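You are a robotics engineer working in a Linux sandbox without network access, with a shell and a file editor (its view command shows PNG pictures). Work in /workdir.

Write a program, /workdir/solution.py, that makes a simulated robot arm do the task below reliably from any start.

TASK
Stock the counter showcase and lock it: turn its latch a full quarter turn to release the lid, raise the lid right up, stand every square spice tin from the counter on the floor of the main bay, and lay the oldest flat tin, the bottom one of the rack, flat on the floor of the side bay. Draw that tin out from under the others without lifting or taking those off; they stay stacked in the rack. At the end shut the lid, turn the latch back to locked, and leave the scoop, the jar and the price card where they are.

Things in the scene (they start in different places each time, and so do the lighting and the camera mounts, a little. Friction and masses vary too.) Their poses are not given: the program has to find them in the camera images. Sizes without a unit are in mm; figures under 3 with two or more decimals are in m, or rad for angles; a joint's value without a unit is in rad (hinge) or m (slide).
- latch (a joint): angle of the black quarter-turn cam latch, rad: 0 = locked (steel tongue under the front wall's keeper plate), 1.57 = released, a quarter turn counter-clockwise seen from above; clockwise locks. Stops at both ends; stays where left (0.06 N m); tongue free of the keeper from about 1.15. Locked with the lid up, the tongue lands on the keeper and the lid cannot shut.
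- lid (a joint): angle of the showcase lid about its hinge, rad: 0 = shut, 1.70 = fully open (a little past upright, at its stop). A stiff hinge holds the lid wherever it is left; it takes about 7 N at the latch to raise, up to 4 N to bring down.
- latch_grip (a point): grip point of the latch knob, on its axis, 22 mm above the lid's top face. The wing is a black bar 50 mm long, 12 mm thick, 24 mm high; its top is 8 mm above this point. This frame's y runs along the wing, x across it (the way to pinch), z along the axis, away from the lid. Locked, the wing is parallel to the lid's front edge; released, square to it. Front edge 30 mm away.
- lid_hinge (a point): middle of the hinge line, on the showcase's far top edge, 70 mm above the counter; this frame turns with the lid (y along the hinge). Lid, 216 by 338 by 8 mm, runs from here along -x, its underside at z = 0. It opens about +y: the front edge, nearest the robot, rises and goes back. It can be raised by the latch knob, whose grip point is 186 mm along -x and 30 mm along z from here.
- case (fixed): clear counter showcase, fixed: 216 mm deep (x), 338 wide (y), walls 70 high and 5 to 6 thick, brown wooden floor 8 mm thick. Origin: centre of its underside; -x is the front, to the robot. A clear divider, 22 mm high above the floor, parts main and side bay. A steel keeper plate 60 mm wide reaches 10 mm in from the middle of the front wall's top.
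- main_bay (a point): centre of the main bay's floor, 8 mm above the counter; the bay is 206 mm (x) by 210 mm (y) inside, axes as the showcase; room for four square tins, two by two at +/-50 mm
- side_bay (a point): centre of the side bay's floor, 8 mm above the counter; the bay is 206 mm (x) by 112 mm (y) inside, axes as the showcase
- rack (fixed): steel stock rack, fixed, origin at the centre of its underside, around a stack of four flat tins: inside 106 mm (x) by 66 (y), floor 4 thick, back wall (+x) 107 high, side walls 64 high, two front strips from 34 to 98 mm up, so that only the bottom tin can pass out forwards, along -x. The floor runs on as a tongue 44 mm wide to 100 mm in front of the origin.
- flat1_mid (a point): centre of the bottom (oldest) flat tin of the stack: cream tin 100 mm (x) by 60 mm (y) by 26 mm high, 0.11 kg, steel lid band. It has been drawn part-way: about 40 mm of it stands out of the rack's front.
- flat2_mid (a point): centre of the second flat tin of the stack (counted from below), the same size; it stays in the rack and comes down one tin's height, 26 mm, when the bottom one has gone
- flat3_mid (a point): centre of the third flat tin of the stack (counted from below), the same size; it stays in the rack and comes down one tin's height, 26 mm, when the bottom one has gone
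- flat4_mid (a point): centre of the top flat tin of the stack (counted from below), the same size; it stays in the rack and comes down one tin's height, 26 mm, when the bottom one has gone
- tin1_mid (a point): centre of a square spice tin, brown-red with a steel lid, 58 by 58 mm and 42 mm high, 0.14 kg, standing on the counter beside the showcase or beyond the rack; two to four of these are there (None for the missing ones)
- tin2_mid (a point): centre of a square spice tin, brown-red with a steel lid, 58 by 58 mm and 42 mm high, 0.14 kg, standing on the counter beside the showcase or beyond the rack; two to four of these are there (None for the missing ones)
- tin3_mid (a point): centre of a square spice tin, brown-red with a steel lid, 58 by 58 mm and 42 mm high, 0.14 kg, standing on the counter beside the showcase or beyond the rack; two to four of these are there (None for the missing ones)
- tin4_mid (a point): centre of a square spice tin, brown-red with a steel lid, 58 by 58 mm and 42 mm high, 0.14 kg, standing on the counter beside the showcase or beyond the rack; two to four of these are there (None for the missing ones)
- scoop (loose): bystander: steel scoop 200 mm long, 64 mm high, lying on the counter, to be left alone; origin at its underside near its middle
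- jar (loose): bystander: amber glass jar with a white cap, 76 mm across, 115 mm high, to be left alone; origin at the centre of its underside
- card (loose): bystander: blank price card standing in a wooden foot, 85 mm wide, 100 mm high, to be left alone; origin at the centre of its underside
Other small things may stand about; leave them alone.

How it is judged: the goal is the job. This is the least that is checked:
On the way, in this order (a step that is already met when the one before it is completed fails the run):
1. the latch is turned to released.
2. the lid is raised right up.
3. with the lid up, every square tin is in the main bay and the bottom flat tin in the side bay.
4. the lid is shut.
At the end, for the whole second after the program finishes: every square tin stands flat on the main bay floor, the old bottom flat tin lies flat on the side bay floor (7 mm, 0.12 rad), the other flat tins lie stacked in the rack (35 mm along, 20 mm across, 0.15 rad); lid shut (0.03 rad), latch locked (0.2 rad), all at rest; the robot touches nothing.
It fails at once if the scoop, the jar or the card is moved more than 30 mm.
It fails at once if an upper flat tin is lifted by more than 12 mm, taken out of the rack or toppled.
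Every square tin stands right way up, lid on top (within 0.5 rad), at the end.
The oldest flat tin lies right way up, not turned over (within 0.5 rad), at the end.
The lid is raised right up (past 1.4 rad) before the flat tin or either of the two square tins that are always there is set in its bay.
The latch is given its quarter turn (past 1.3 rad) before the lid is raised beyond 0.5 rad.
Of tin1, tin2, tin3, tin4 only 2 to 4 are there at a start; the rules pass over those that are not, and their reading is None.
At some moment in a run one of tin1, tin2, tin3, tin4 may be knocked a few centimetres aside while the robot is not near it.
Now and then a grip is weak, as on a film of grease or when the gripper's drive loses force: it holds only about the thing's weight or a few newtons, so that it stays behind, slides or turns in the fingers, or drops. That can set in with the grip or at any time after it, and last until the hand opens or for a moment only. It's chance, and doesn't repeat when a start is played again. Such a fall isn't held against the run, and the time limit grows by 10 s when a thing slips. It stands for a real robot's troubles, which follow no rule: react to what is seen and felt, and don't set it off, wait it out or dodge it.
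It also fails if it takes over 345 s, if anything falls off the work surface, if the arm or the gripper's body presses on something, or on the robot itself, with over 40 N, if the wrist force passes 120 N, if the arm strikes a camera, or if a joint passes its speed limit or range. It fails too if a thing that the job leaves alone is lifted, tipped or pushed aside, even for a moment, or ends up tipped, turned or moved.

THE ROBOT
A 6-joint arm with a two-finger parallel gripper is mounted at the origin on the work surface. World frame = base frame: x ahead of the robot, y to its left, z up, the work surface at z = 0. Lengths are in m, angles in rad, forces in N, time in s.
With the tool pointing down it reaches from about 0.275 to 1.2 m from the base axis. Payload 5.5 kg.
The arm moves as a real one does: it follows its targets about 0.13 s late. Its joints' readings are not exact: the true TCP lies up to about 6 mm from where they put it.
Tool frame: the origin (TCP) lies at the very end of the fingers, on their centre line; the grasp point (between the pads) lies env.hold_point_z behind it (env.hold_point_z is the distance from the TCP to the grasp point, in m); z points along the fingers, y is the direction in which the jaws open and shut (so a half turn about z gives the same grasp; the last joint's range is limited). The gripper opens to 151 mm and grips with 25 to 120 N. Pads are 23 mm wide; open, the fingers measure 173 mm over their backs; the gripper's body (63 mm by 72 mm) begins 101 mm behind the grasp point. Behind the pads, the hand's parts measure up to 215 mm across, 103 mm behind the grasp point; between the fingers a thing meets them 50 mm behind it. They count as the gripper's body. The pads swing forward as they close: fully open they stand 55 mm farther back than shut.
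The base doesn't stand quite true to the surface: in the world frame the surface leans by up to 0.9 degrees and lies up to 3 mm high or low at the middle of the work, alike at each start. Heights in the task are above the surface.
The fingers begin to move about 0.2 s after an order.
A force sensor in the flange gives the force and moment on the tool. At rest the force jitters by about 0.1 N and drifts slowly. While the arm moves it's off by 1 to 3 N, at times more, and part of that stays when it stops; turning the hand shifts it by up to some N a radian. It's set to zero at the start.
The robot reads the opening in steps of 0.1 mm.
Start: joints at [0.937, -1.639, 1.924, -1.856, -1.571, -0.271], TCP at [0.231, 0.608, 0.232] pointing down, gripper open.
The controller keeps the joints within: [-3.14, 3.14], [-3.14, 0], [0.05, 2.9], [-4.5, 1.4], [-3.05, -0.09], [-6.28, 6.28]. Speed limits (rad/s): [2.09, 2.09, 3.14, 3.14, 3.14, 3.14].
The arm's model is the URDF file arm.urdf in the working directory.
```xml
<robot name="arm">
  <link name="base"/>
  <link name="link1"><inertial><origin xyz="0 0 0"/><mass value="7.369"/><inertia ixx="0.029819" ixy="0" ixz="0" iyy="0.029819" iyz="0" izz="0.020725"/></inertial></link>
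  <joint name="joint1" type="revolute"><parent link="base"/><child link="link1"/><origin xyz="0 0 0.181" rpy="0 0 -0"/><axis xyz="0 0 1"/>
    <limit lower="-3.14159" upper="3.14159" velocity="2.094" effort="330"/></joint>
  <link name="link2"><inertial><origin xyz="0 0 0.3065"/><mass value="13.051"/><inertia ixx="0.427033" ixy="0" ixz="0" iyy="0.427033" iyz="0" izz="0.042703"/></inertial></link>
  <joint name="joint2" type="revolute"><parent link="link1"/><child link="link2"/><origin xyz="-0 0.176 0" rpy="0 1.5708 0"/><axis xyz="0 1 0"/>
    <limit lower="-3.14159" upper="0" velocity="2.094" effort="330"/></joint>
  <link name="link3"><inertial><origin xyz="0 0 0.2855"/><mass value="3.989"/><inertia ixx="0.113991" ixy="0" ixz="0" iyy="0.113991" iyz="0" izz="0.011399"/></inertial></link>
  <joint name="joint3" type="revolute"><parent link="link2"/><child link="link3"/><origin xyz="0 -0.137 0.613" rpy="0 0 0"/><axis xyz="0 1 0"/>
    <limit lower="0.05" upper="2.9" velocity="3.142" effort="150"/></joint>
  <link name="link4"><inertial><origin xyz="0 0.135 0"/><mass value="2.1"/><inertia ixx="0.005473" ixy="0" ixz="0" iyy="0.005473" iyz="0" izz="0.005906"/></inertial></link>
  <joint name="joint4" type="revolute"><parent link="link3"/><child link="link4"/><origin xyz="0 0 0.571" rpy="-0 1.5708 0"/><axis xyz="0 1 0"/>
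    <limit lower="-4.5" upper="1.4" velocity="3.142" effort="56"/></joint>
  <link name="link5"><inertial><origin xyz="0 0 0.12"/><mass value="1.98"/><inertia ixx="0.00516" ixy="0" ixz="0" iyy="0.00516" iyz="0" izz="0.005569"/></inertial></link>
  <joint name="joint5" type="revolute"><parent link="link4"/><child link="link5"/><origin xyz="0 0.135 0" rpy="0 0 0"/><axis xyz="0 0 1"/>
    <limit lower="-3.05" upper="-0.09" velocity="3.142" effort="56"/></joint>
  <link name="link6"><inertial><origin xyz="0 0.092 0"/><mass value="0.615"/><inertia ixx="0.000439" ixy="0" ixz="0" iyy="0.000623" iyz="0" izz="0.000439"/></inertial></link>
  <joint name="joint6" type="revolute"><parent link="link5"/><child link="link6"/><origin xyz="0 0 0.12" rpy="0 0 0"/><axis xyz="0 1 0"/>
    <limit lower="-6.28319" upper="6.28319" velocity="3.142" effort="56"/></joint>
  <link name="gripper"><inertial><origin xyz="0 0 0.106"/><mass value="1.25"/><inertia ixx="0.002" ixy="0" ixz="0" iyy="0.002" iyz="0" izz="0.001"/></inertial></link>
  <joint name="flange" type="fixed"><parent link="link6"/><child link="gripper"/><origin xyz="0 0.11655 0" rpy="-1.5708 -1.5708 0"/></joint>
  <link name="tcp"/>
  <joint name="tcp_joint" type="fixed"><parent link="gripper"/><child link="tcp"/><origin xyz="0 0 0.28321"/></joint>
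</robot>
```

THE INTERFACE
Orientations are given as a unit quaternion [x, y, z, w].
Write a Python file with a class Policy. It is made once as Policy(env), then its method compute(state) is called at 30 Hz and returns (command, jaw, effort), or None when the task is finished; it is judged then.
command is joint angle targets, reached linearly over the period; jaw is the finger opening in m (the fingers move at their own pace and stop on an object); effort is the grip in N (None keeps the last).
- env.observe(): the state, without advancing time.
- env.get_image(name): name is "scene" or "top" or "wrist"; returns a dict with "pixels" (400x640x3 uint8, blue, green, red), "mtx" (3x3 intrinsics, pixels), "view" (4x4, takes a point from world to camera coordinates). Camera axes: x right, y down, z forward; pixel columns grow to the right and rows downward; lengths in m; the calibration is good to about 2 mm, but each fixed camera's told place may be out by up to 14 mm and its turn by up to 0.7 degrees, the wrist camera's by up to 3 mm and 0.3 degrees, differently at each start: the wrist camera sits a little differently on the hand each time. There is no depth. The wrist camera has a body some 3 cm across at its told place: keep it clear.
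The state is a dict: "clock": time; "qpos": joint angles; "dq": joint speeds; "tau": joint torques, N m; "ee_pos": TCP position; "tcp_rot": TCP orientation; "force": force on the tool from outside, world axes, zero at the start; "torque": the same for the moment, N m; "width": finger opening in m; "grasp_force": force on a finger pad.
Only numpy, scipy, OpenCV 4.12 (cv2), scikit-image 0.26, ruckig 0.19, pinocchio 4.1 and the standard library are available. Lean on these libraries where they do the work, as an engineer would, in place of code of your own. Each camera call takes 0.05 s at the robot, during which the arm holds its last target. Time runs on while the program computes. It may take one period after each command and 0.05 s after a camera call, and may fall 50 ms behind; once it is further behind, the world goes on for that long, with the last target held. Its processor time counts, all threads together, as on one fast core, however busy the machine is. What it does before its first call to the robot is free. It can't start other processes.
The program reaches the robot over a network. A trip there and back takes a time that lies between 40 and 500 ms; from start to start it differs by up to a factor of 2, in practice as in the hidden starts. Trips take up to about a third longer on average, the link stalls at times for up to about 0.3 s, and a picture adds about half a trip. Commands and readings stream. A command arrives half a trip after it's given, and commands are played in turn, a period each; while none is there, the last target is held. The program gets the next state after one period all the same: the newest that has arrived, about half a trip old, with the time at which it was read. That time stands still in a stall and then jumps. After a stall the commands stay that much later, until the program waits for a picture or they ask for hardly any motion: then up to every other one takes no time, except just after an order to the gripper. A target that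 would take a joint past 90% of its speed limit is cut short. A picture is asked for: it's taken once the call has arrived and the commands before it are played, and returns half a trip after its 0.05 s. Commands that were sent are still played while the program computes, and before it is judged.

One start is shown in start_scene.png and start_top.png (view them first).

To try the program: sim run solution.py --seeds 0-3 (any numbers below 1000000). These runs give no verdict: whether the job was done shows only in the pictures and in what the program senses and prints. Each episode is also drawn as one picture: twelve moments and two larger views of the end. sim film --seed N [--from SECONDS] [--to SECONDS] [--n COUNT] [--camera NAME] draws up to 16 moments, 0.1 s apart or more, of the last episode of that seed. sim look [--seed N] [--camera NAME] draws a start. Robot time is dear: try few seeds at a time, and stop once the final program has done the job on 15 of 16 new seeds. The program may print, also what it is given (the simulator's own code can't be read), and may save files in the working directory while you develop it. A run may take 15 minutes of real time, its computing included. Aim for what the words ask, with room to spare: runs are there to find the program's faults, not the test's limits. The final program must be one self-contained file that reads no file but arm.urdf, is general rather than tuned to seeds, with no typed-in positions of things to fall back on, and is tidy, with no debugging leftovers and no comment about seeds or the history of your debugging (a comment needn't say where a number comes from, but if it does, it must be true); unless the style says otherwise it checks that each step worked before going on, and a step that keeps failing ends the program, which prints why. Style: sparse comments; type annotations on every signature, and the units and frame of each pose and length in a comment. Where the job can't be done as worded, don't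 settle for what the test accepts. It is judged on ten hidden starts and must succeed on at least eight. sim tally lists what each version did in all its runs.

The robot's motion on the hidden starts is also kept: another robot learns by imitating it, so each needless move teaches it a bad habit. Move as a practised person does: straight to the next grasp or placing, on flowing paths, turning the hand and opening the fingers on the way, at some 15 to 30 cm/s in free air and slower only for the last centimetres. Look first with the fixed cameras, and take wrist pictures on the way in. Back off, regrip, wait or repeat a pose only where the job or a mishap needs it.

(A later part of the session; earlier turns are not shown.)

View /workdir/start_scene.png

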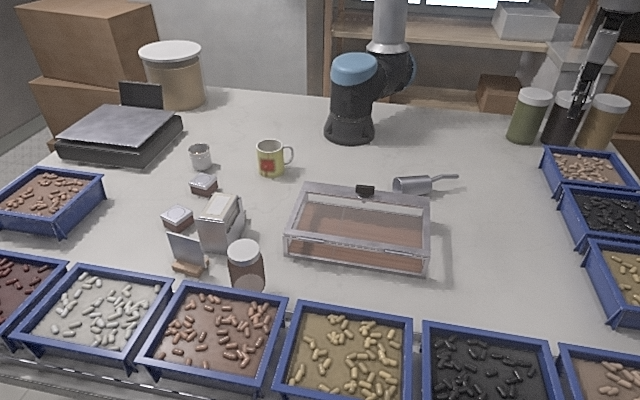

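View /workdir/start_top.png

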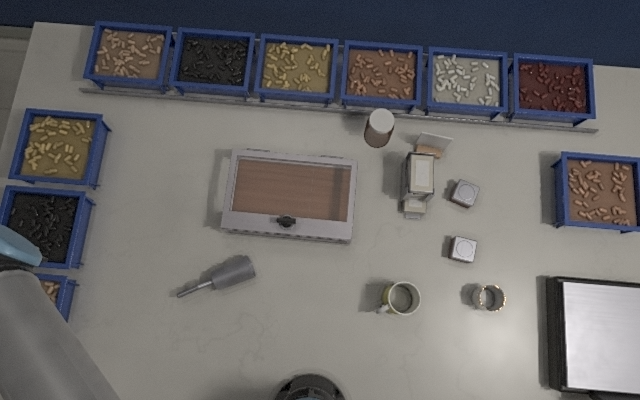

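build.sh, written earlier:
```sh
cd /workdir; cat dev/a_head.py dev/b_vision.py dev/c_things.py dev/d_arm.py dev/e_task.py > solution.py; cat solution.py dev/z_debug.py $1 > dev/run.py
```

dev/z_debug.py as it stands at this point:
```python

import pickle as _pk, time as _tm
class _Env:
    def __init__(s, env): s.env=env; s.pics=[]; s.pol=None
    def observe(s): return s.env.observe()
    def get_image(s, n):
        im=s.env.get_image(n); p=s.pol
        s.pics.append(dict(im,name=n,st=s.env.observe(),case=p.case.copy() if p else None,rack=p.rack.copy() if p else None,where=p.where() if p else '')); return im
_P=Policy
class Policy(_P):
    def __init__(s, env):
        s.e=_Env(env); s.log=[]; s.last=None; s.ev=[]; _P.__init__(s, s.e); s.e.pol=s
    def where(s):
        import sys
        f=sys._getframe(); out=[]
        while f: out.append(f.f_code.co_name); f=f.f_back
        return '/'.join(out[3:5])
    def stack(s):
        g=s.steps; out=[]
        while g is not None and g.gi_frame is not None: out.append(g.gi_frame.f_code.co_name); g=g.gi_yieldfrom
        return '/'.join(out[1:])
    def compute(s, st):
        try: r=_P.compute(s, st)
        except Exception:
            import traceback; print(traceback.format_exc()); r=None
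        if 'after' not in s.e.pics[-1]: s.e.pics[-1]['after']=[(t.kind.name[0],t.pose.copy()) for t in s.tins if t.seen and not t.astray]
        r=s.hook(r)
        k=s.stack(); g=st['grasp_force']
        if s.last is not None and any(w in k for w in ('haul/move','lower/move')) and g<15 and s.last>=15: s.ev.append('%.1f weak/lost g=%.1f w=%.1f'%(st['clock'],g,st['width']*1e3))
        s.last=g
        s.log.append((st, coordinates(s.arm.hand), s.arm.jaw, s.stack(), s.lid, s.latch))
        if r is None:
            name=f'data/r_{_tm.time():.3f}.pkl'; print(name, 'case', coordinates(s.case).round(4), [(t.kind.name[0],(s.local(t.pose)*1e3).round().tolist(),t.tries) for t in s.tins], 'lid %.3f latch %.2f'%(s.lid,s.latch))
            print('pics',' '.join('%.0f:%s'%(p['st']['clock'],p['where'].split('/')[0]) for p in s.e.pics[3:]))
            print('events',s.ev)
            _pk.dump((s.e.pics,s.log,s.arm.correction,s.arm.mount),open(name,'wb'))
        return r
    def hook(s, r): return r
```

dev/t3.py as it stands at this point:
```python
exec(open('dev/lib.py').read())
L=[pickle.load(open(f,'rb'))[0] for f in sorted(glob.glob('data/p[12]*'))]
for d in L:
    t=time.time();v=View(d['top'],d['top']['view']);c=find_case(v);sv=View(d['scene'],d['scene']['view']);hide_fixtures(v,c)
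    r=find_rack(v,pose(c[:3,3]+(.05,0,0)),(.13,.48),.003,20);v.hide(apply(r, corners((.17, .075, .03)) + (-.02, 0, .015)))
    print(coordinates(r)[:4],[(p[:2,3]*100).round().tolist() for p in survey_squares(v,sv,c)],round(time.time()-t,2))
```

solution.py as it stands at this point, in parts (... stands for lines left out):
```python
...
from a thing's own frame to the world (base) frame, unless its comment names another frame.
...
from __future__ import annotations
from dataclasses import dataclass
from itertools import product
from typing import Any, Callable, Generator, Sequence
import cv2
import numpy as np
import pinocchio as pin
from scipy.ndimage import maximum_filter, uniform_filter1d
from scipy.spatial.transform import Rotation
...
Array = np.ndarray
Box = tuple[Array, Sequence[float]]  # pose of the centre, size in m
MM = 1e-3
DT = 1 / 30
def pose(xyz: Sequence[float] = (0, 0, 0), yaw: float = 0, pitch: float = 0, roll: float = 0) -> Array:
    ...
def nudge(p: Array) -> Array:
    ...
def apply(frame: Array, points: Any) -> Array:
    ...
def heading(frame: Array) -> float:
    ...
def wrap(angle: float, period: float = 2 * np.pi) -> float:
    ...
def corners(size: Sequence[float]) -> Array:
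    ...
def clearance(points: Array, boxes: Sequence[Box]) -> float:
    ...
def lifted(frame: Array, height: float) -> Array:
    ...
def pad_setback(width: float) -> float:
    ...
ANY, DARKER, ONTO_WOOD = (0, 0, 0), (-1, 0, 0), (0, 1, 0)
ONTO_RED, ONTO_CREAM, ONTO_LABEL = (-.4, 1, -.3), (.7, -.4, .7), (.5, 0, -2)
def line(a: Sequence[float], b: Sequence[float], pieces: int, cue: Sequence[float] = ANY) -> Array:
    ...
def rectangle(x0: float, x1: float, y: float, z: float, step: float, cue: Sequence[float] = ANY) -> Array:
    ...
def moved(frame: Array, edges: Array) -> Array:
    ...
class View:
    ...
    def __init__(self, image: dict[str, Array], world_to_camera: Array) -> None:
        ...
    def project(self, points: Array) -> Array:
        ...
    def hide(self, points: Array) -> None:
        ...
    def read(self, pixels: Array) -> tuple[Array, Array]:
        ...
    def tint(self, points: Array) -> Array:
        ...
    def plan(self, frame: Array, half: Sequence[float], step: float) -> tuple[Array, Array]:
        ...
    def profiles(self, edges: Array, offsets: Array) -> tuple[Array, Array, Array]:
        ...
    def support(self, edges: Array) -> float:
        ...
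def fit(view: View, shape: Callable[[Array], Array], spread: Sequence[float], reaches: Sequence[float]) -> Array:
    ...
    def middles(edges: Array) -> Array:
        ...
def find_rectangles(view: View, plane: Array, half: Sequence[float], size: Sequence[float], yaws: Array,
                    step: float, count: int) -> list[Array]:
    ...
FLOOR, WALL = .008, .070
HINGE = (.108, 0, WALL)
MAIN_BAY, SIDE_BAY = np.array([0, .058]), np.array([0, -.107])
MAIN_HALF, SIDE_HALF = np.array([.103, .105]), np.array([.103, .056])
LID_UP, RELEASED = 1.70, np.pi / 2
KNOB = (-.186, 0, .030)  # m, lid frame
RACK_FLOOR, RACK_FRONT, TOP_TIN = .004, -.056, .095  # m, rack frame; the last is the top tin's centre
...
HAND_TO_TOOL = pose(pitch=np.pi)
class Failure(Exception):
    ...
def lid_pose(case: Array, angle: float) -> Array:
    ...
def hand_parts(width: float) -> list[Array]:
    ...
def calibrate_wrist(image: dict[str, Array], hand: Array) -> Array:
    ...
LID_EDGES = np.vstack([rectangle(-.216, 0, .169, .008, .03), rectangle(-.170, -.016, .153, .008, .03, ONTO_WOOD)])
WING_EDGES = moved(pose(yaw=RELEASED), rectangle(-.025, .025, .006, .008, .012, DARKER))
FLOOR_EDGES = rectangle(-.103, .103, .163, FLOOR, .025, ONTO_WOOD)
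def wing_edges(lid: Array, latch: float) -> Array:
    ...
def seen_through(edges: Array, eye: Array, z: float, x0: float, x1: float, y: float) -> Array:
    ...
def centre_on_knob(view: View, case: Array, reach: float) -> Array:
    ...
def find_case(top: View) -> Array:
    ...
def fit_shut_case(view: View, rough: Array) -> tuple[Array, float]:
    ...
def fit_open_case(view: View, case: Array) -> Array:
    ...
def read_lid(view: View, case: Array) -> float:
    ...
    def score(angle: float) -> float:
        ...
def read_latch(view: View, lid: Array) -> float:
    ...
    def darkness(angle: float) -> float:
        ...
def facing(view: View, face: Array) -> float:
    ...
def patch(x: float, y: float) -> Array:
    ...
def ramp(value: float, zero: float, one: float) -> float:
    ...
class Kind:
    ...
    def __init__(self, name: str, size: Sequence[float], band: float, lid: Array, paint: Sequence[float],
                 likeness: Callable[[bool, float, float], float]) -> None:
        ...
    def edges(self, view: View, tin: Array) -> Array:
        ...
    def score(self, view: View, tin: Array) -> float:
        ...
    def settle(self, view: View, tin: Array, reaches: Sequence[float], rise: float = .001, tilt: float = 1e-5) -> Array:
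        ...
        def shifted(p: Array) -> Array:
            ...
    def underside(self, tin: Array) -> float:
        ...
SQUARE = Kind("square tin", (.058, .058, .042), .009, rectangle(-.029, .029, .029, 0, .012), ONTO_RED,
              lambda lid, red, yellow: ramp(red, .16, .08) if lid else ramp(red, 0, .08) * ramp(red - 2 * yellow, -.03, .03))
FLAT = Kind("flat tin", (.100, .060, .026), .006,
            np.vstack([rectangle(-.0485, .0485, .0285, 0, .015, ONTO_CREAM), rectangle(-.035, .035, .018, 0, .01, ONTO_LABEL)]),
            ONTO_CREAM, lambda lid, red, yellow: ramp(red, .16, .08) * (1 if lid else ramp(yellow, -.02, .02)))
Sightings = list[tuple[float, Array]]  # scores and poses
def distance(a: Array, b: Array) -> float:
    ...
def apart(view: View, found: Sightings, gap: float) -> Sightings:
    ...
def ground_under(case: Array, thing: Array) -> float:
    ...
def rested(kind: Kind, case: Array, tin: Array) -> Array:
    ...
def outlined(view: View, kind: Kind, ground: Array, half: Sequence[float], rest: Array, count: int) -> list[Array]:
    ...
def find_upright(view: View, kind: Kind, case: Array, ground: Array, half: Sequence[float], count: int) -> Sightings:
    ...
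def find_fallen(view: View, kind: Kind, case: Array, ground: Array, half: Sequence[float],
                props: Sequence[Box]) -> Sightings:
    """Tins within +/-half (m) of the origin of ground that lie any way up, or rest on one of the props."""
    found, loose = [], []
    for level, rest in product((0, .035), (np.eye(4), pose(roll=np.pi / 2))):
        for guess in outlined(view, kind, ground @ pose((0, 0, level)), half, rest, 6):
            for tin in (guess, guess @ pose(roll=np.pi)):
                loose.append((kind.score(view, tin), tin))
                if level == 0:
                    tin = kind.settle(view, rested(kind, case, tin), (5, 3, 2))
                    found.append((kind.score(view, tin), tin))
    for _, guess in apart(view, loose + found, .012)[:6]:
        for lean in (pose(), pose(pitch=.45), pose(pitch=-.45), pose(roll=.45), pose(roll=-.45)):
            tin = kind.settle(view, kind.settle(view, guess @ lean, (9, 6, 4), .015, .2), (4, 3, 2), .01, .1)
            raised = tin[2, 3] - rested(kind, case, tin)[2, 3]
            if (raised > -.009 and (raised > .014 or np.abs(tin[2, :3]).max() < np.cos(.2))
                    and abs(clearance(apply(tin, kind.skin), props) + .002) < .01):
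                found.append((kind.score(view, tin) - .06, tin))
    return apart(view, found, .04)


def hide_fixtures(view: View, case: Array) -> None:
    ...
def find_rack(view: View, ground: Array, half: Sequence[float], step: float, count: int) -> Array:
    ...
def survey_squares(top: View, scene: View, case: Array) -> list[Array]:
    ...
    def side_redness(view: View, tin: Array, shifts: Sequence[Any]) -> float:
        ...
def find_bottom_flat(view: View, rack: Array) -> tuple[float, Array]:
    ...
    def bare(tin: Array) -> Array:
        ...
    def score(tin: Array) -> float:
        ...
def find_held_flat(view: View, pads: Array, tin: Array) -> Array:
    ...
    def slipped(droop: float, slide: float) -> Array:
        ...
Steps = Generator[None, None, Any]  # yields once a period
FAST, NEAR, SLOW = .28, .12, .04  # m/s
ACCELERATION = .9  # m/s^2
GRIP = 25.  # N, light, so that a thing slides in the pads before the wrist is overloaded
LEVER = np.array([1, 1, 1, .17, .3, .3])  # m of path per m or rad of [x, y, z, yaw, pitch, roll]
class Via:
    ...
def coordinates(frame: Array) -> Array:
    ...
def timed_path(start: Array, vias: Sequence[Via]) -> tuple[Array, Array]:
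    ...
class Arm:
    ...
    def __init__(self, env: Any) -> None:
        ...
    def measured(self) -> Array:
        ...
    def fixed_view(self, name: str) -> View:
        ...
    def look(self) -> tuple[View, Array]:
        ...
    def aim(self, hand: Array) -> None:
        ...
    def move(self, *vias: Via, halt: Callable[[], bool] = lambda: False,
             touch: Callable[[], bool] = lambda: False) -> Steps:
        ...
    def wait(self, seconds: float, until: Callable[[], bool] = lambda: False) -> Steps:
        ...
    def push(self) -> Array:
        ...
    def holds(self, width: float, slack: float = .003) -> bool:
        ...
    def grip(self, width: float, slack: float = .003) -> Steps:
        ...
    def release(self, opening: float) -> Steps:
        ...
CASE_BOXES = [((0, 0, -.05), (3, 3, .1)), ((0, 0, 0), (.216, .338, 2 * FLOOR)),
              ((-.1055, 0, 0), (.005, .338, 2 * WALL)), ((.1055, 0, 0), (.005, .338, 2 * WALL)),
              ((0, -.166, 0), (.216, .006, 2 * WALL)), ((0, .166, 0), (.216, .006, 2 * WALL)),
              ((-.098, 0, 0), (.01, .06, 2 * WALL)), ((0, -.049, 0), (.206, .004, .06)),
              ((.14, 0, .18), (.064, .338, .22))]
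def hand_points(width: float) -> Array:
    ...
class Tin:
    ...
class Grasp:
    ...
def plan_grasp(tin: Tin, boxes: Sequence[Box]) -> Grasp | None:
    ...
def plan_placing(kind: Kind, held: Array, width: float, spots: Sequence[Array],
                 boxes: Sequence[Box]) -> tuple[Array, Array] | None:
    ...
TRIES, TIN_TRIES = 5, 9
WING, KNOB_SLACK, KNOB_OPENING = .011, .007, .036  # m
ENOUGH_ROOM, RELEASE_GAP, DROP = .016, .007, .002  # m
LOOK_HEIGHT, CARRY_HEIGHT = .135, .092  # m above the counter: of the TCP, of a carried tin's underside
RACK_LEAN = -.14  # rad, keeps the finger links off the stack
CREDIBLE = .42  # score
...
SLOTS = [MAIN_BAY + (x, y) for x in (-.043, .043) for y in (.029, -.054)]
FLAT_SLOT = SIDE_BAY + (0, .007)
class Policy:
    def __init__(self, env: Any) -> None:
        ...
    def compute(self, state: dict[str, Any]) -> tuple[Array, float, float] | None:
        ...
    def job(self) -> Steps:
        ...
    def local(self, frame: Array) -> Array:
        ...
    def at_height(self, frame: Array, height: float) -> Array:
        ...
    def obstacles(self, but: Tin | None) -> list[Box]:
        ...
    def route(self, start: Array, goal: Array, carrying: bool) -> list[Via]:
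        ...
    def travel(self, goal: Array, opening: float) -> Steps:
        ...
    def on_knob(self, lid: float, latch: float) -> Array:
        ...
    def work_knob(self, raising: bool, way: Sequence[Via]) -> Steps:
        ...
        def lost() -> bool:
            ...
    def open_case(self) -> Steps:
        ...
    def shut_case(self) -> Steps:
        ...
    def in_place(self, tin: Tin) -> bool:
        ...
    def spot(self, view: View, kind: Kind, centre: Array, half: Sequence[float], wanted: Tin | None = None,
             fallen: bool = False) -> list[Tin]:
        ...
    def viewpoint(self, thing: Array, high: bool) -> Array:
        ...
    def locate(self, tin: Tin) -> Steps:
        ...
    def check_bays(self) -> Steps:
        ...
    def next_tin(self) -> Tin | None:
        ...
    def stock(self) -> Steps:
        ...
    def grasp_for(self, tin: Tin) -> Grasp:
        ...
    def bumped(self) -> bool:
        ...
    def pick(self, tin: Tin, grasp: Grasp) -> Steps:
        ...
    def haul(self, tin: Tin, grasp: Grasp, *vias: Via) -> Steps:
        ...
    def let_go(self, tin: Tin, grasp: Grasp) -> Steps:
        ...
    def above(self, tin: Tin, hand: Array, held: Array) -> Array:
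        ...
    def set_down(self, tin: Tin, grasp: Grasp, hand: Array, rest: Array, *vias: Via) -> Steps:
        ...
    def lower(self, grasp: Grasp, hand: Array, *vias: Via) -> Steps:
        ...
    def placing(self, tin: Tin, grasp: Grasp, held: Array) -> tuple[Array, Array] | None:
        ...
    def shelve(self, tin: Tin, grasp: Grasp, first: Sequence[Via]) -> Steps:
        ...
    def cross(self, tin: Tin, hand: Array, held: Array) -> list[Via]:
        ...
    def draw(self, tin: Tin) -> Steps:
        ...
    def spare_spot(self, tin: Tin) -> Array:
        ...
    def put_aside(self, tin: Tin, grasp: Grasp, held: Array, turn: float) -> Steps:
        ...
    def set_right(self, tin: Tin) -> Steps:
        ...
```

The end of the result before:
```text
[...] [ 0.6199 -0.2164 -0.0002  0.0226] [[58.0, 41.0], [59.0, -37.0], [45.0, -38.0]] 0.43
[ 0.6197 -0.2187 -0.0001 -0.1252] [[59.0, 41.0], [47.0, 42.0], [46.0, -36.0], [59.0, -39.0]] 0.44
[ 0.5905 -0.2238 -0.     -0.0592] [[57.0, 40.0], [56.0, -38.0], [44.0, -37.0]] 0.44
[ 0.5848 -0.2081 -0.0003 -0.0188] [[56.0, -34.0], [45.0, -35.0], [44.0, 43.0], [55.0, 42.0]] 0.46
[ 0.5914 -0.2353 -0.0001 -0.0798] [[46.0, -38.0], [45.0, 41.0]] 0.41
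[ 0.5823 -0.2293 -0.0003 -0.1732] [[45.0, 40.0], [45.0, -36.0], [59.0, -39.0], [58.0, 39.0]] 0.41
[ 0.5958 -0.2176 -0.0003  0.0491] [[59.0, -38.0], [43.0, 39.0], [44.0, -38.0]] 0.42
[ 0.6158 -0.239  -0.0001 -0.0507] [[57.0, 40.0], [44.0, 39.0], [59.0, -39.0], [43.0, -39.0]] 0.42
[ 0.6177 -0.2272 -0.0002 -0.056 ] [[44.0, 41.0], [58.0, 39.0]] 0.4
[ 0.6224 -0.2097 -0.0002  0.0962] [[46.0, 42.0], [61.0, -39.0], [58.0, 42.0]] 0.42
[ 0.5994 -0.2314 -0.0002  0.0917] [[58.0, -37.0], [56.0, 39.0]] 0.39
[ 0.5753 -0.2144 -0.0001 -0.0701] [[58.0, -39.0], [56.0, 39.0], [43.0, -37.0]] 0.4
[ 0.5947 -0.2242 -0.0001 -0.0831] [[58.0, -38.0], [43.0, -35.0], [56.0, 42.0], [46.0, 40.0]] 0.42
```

```bash
cd /workdir; python3 - <<'E'
exec(open('dev/ed.py').read())
ed('c_things','''            if (raised > -.009 and (raised > .014 or np.abs(tin[2, :3]).max() < np.cos(.2))
                    and abs(clearance(apply(tin, kind.skin), props) + .002) < .01):
''','''            leans = -.009 < raised < .022 and np.abs(tin[2, :3]).max() < np.cos(.2)
            bearers = props if leans else [p for p in props if min(p[1]) > .02 and distance(p[0], tin) < .05]
            if (leans or raised > .014) and bearers and abs(clearance(apply(tin, kind.skin), bearers) + .002) < .01:
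''')
ed('z_debug',"any(w in k for w in ('haul/move','lower/move'))","any(w in k for w in ('haul/move','lower/move','work_knob/move')) and s.arm.jaw<st['width']")
E
sh dev/build.sh; sim run dev/run.py --seeds 6-13 | grep -v drawn; python3 -c "
exec(open('dev/lib.py').read());ends(8)"
```

View /workdir/m.png

```text
seed 6: ran (45.06 s, 0.78 s of it while the program computed)
  peaks (forces smoothed over 0.04 s; joint_speed as a share of its limit): {'wrist_N': 43.31, 'joint_speed': 0.52}
  printed:
    Done: the showcase is stocked and locked.
    data/r_1799222215.509.pkl case [ 0.5385  0.1034  0.005  -0.0197  0.0079  0.0052] [('s', [-32.0, 133.0, 29.0], 1), ('s', [-42.0, 4.0, 30.0], 1), ('f', [1.0, -97.0, 22.0], 1)] lid 0.000 latch 0.00
    pics 4:open_case 10:work_knob 13:locate 16:shelve 20:locate 24:shelve 28:draw 31:shelve 35:check_bays 44:work_knob
    events []
seed 7: ran (55.42 s, 0.92 s of it while the program computed)
  peaks (forces smoothed over 0.04 s; joint_speed as a share of its limit): {'wrist_N': 31.42, 'joint_speed': 0.52}
  printed:
    Done: the showcase is stocked and locked.
    data/r_1799222230.434.pkl case [ 5.415e-01  1.241e-01  3.800e-03 -4.810e-02  4.000e-04  6.200e-03] [('s', [40.0, 88.0, 29.0], 1), ('s', [-70.0, 65.0, 29.0], 1), ('s', [-43.0, 4.0, 29.0], 1), ('f', [0.0, -99.0, 22.0], 1)] lid 0.000 latch 0.00
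    pics 3:open_case 9:work_knob 12:locate 16:shelve 20:locate 25:shelve 29:locate 34:shelve 38:draw 41:shelve 46:check_bays 54:work_knob
    events []
seed 8: ran (68.94 s, 2.17 s of it while the program computed)
  peaks (forces smoothed over 0.04 s; joint_speed as a share of its limit): {'wrist_N': 40.64, 'joint_speed': 0.52}
  printed:
    Done: the showcase is stocked and locked.
    data/r_1799222269.674.pkl case [0.5308 0.1285 0.0039 0.06   0.0055 0.0077] [('s', [-41.0, 86.0, 30.0], 1), ('s', [-43.0, 4.0, 30.0], 2), ('s', [41.0, 5.0, 30.0], 1), ('s', [43.0, 87.0, 30.0], 2), ('f', [0.0, -99.0, 22.0], 1)] lid 0.000 latch 0.00
    pics 3:open_case 10:work_knob 12:locate 16:shelve 19:locate 22:locate 26:shelve 31:locate 35:shelve 40:locate 46:shelve 49:draw 53:shelve 57:check_bays 58:locate 59:check_bays 67:work_knob
    events ['20.5 weak/lost g=6.1 w=57.8']
seed 9: ran (90.96 s, 4.37 s of it while the program computed)
  peaks (forces smoothed over 0.04 s; joint_speed as a share of its limit): {'wrist_N': 41.34, 'joint_speed': 0.53}
  printed:
    Done: the showcase is stocked and locked.
    data/r_1799222300.312.pkl case [ 0.5486  0.1012  0.0047  0.0607 -0.0034  0.0089] [('s', [-47.0, 89.0, 29.0], 1), ('s', [-42.0, 5.0, 29.0], 2), ('s', [6.0, 128.0, 29.0], 5), ('f', [-1.0, -96.0, 22.0], 2)] lid 0.000 latch 0.00
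    pics 3:open_case 9:work_knob 12:locate 15:shelve 18:locate 22:locate 26:shelve 30:locate 35:locate 44:locate 51:locate 59:locate 63:shelve 66:draw 70:shelve 72:locate 76:shelve 81:check_bays 89:work_knob
    events ['20.3 weak/lost g=13.1 w=57.6']
seed 10: ran (52.2 s, 1.72 s of it while the program computed)
  peaks (forces smoothed over 0.04 s; joint_speed as a share of its limit): {'wrist_N': 50.63, 'joint_speed': 0.52}
  printed:
    Done: the showcase is stocked and locked.
    data/r_1799222329.428.pkl case [ 5.528e-01  9.890e-02  1.100e-03 -6.740e-02 -2.000e-04 -8.000e-04] [('s', [-40.0, 4.0, 30.0], 1), ('s', [-1.0, 82.0, 30.0], 1), ('f', [-0.0, -99.0, 22.0], 2)] lid 0.000 latch 0.00
    pics 3:open_case 10:work_knob 12:locate 16:shelve 20:locate 24:shelve 28:locate 29:locate 31:locate 32:draw 36:draw 39:shelve 43:check_bays 51:work_knob
    events ['33.8 weak/lost g=5.7 w=59.8']
seed 11: ran (54.5 s, 0.68 s of it while the program computed)
  peaks (forces smoothed over 0.04 s; joint_speed as a share of its limit): {'wrist_N': 38.12, 'joint_speed': 0.52}
  printed:
    Done: the showcase is stocked and locked.
    data/r_1799222319.269.pkl case [ 5.226e-01  1.106e-01  5.000e-03 -8.960e-02  2.000e-04  9.800e-03] [('s', [44.0, 6.0, 29.0], 1), ('s', [8.0, 105.0, 29.0], 1), ('s', [-42.0, 6.0, 30.0], 1), ('f', [0.0, -97.0, 22.0], 1)] lid 0.028 latch 0.00
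    pics 3:open_case 9:work_knob 12:locate 15:shelve 20:locate 24:shelve 28:locate 34:shelve 38:draw 41:shelve 45:check_bays 53:work_knob
    events ['31.4 weak/lost g=12.8 w=57.6']
seed 12: ran (61.33 s, 1.08 s of it while the program computed)
  peaks (forces smoothed over 0.04 s; joint_speed as a share of its limit): {'wrist_N': 31.99, 'joint_speed': 0.52}
  printed:
    Done: the showcase is stocked and locked.
    data/r_1799222358.659.pkl case [ 0.528   0.1255  0.0027 -0.0612  0.0026  0.0078] [('s', [43.0, 4.0, 30.0], 1), ('s', [-45.0, 86.0, 30.0], 1), ('s', [-43.0, 4.0, 29.0], 1), ('s', [30.0, 100.0, 30.0], 1), ('f', [-0.0, -100.0, 22.0], 1)] lid 0.004 latch 0.00
    pics 3:open_case 9:work_knob 12:locate 15:shelve 18:locate 22:shelve 26:locate 31:shelve 36:locate 41:shelve 44:draw 48:shelve 52:check_bays 60:work_knob
    events []
seed 13: ran (61.41 s, 1.01 s of it while the program computed)
  peaks (forces smoothed over 0.04 s; joint_speed as a share of its limit): {'wrist_N': 56.76, 'joint_speed': 0.52}
  printed:
    Done: the showcase is stocked and locked.
    data/r_1799222394.273.pkl case [ 0.5483  0.124   0.0022 -0.0451 -0.0024  0.004 ] [('s', [38.0, 5.0, 29.0], 1), ('s', [-43.0, 5.0, 29.0], 1), ('s', [44.0, 88.0, 29.0], 1), ('s', [-43.0, 63.0, 29.0], 1), ('f', [-1.0, -98.0, 22.0], 1)] lid 0.009 latch 0.00
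    pics 3:open_case 10:work_knob 12:locate 16:shelve 19:locate 23:shelve 27:locate 32:shelve 36:locate 41:shelve 45:draw 48:shelve 52:check_bays 60:work_knob
    events []
8 run
```

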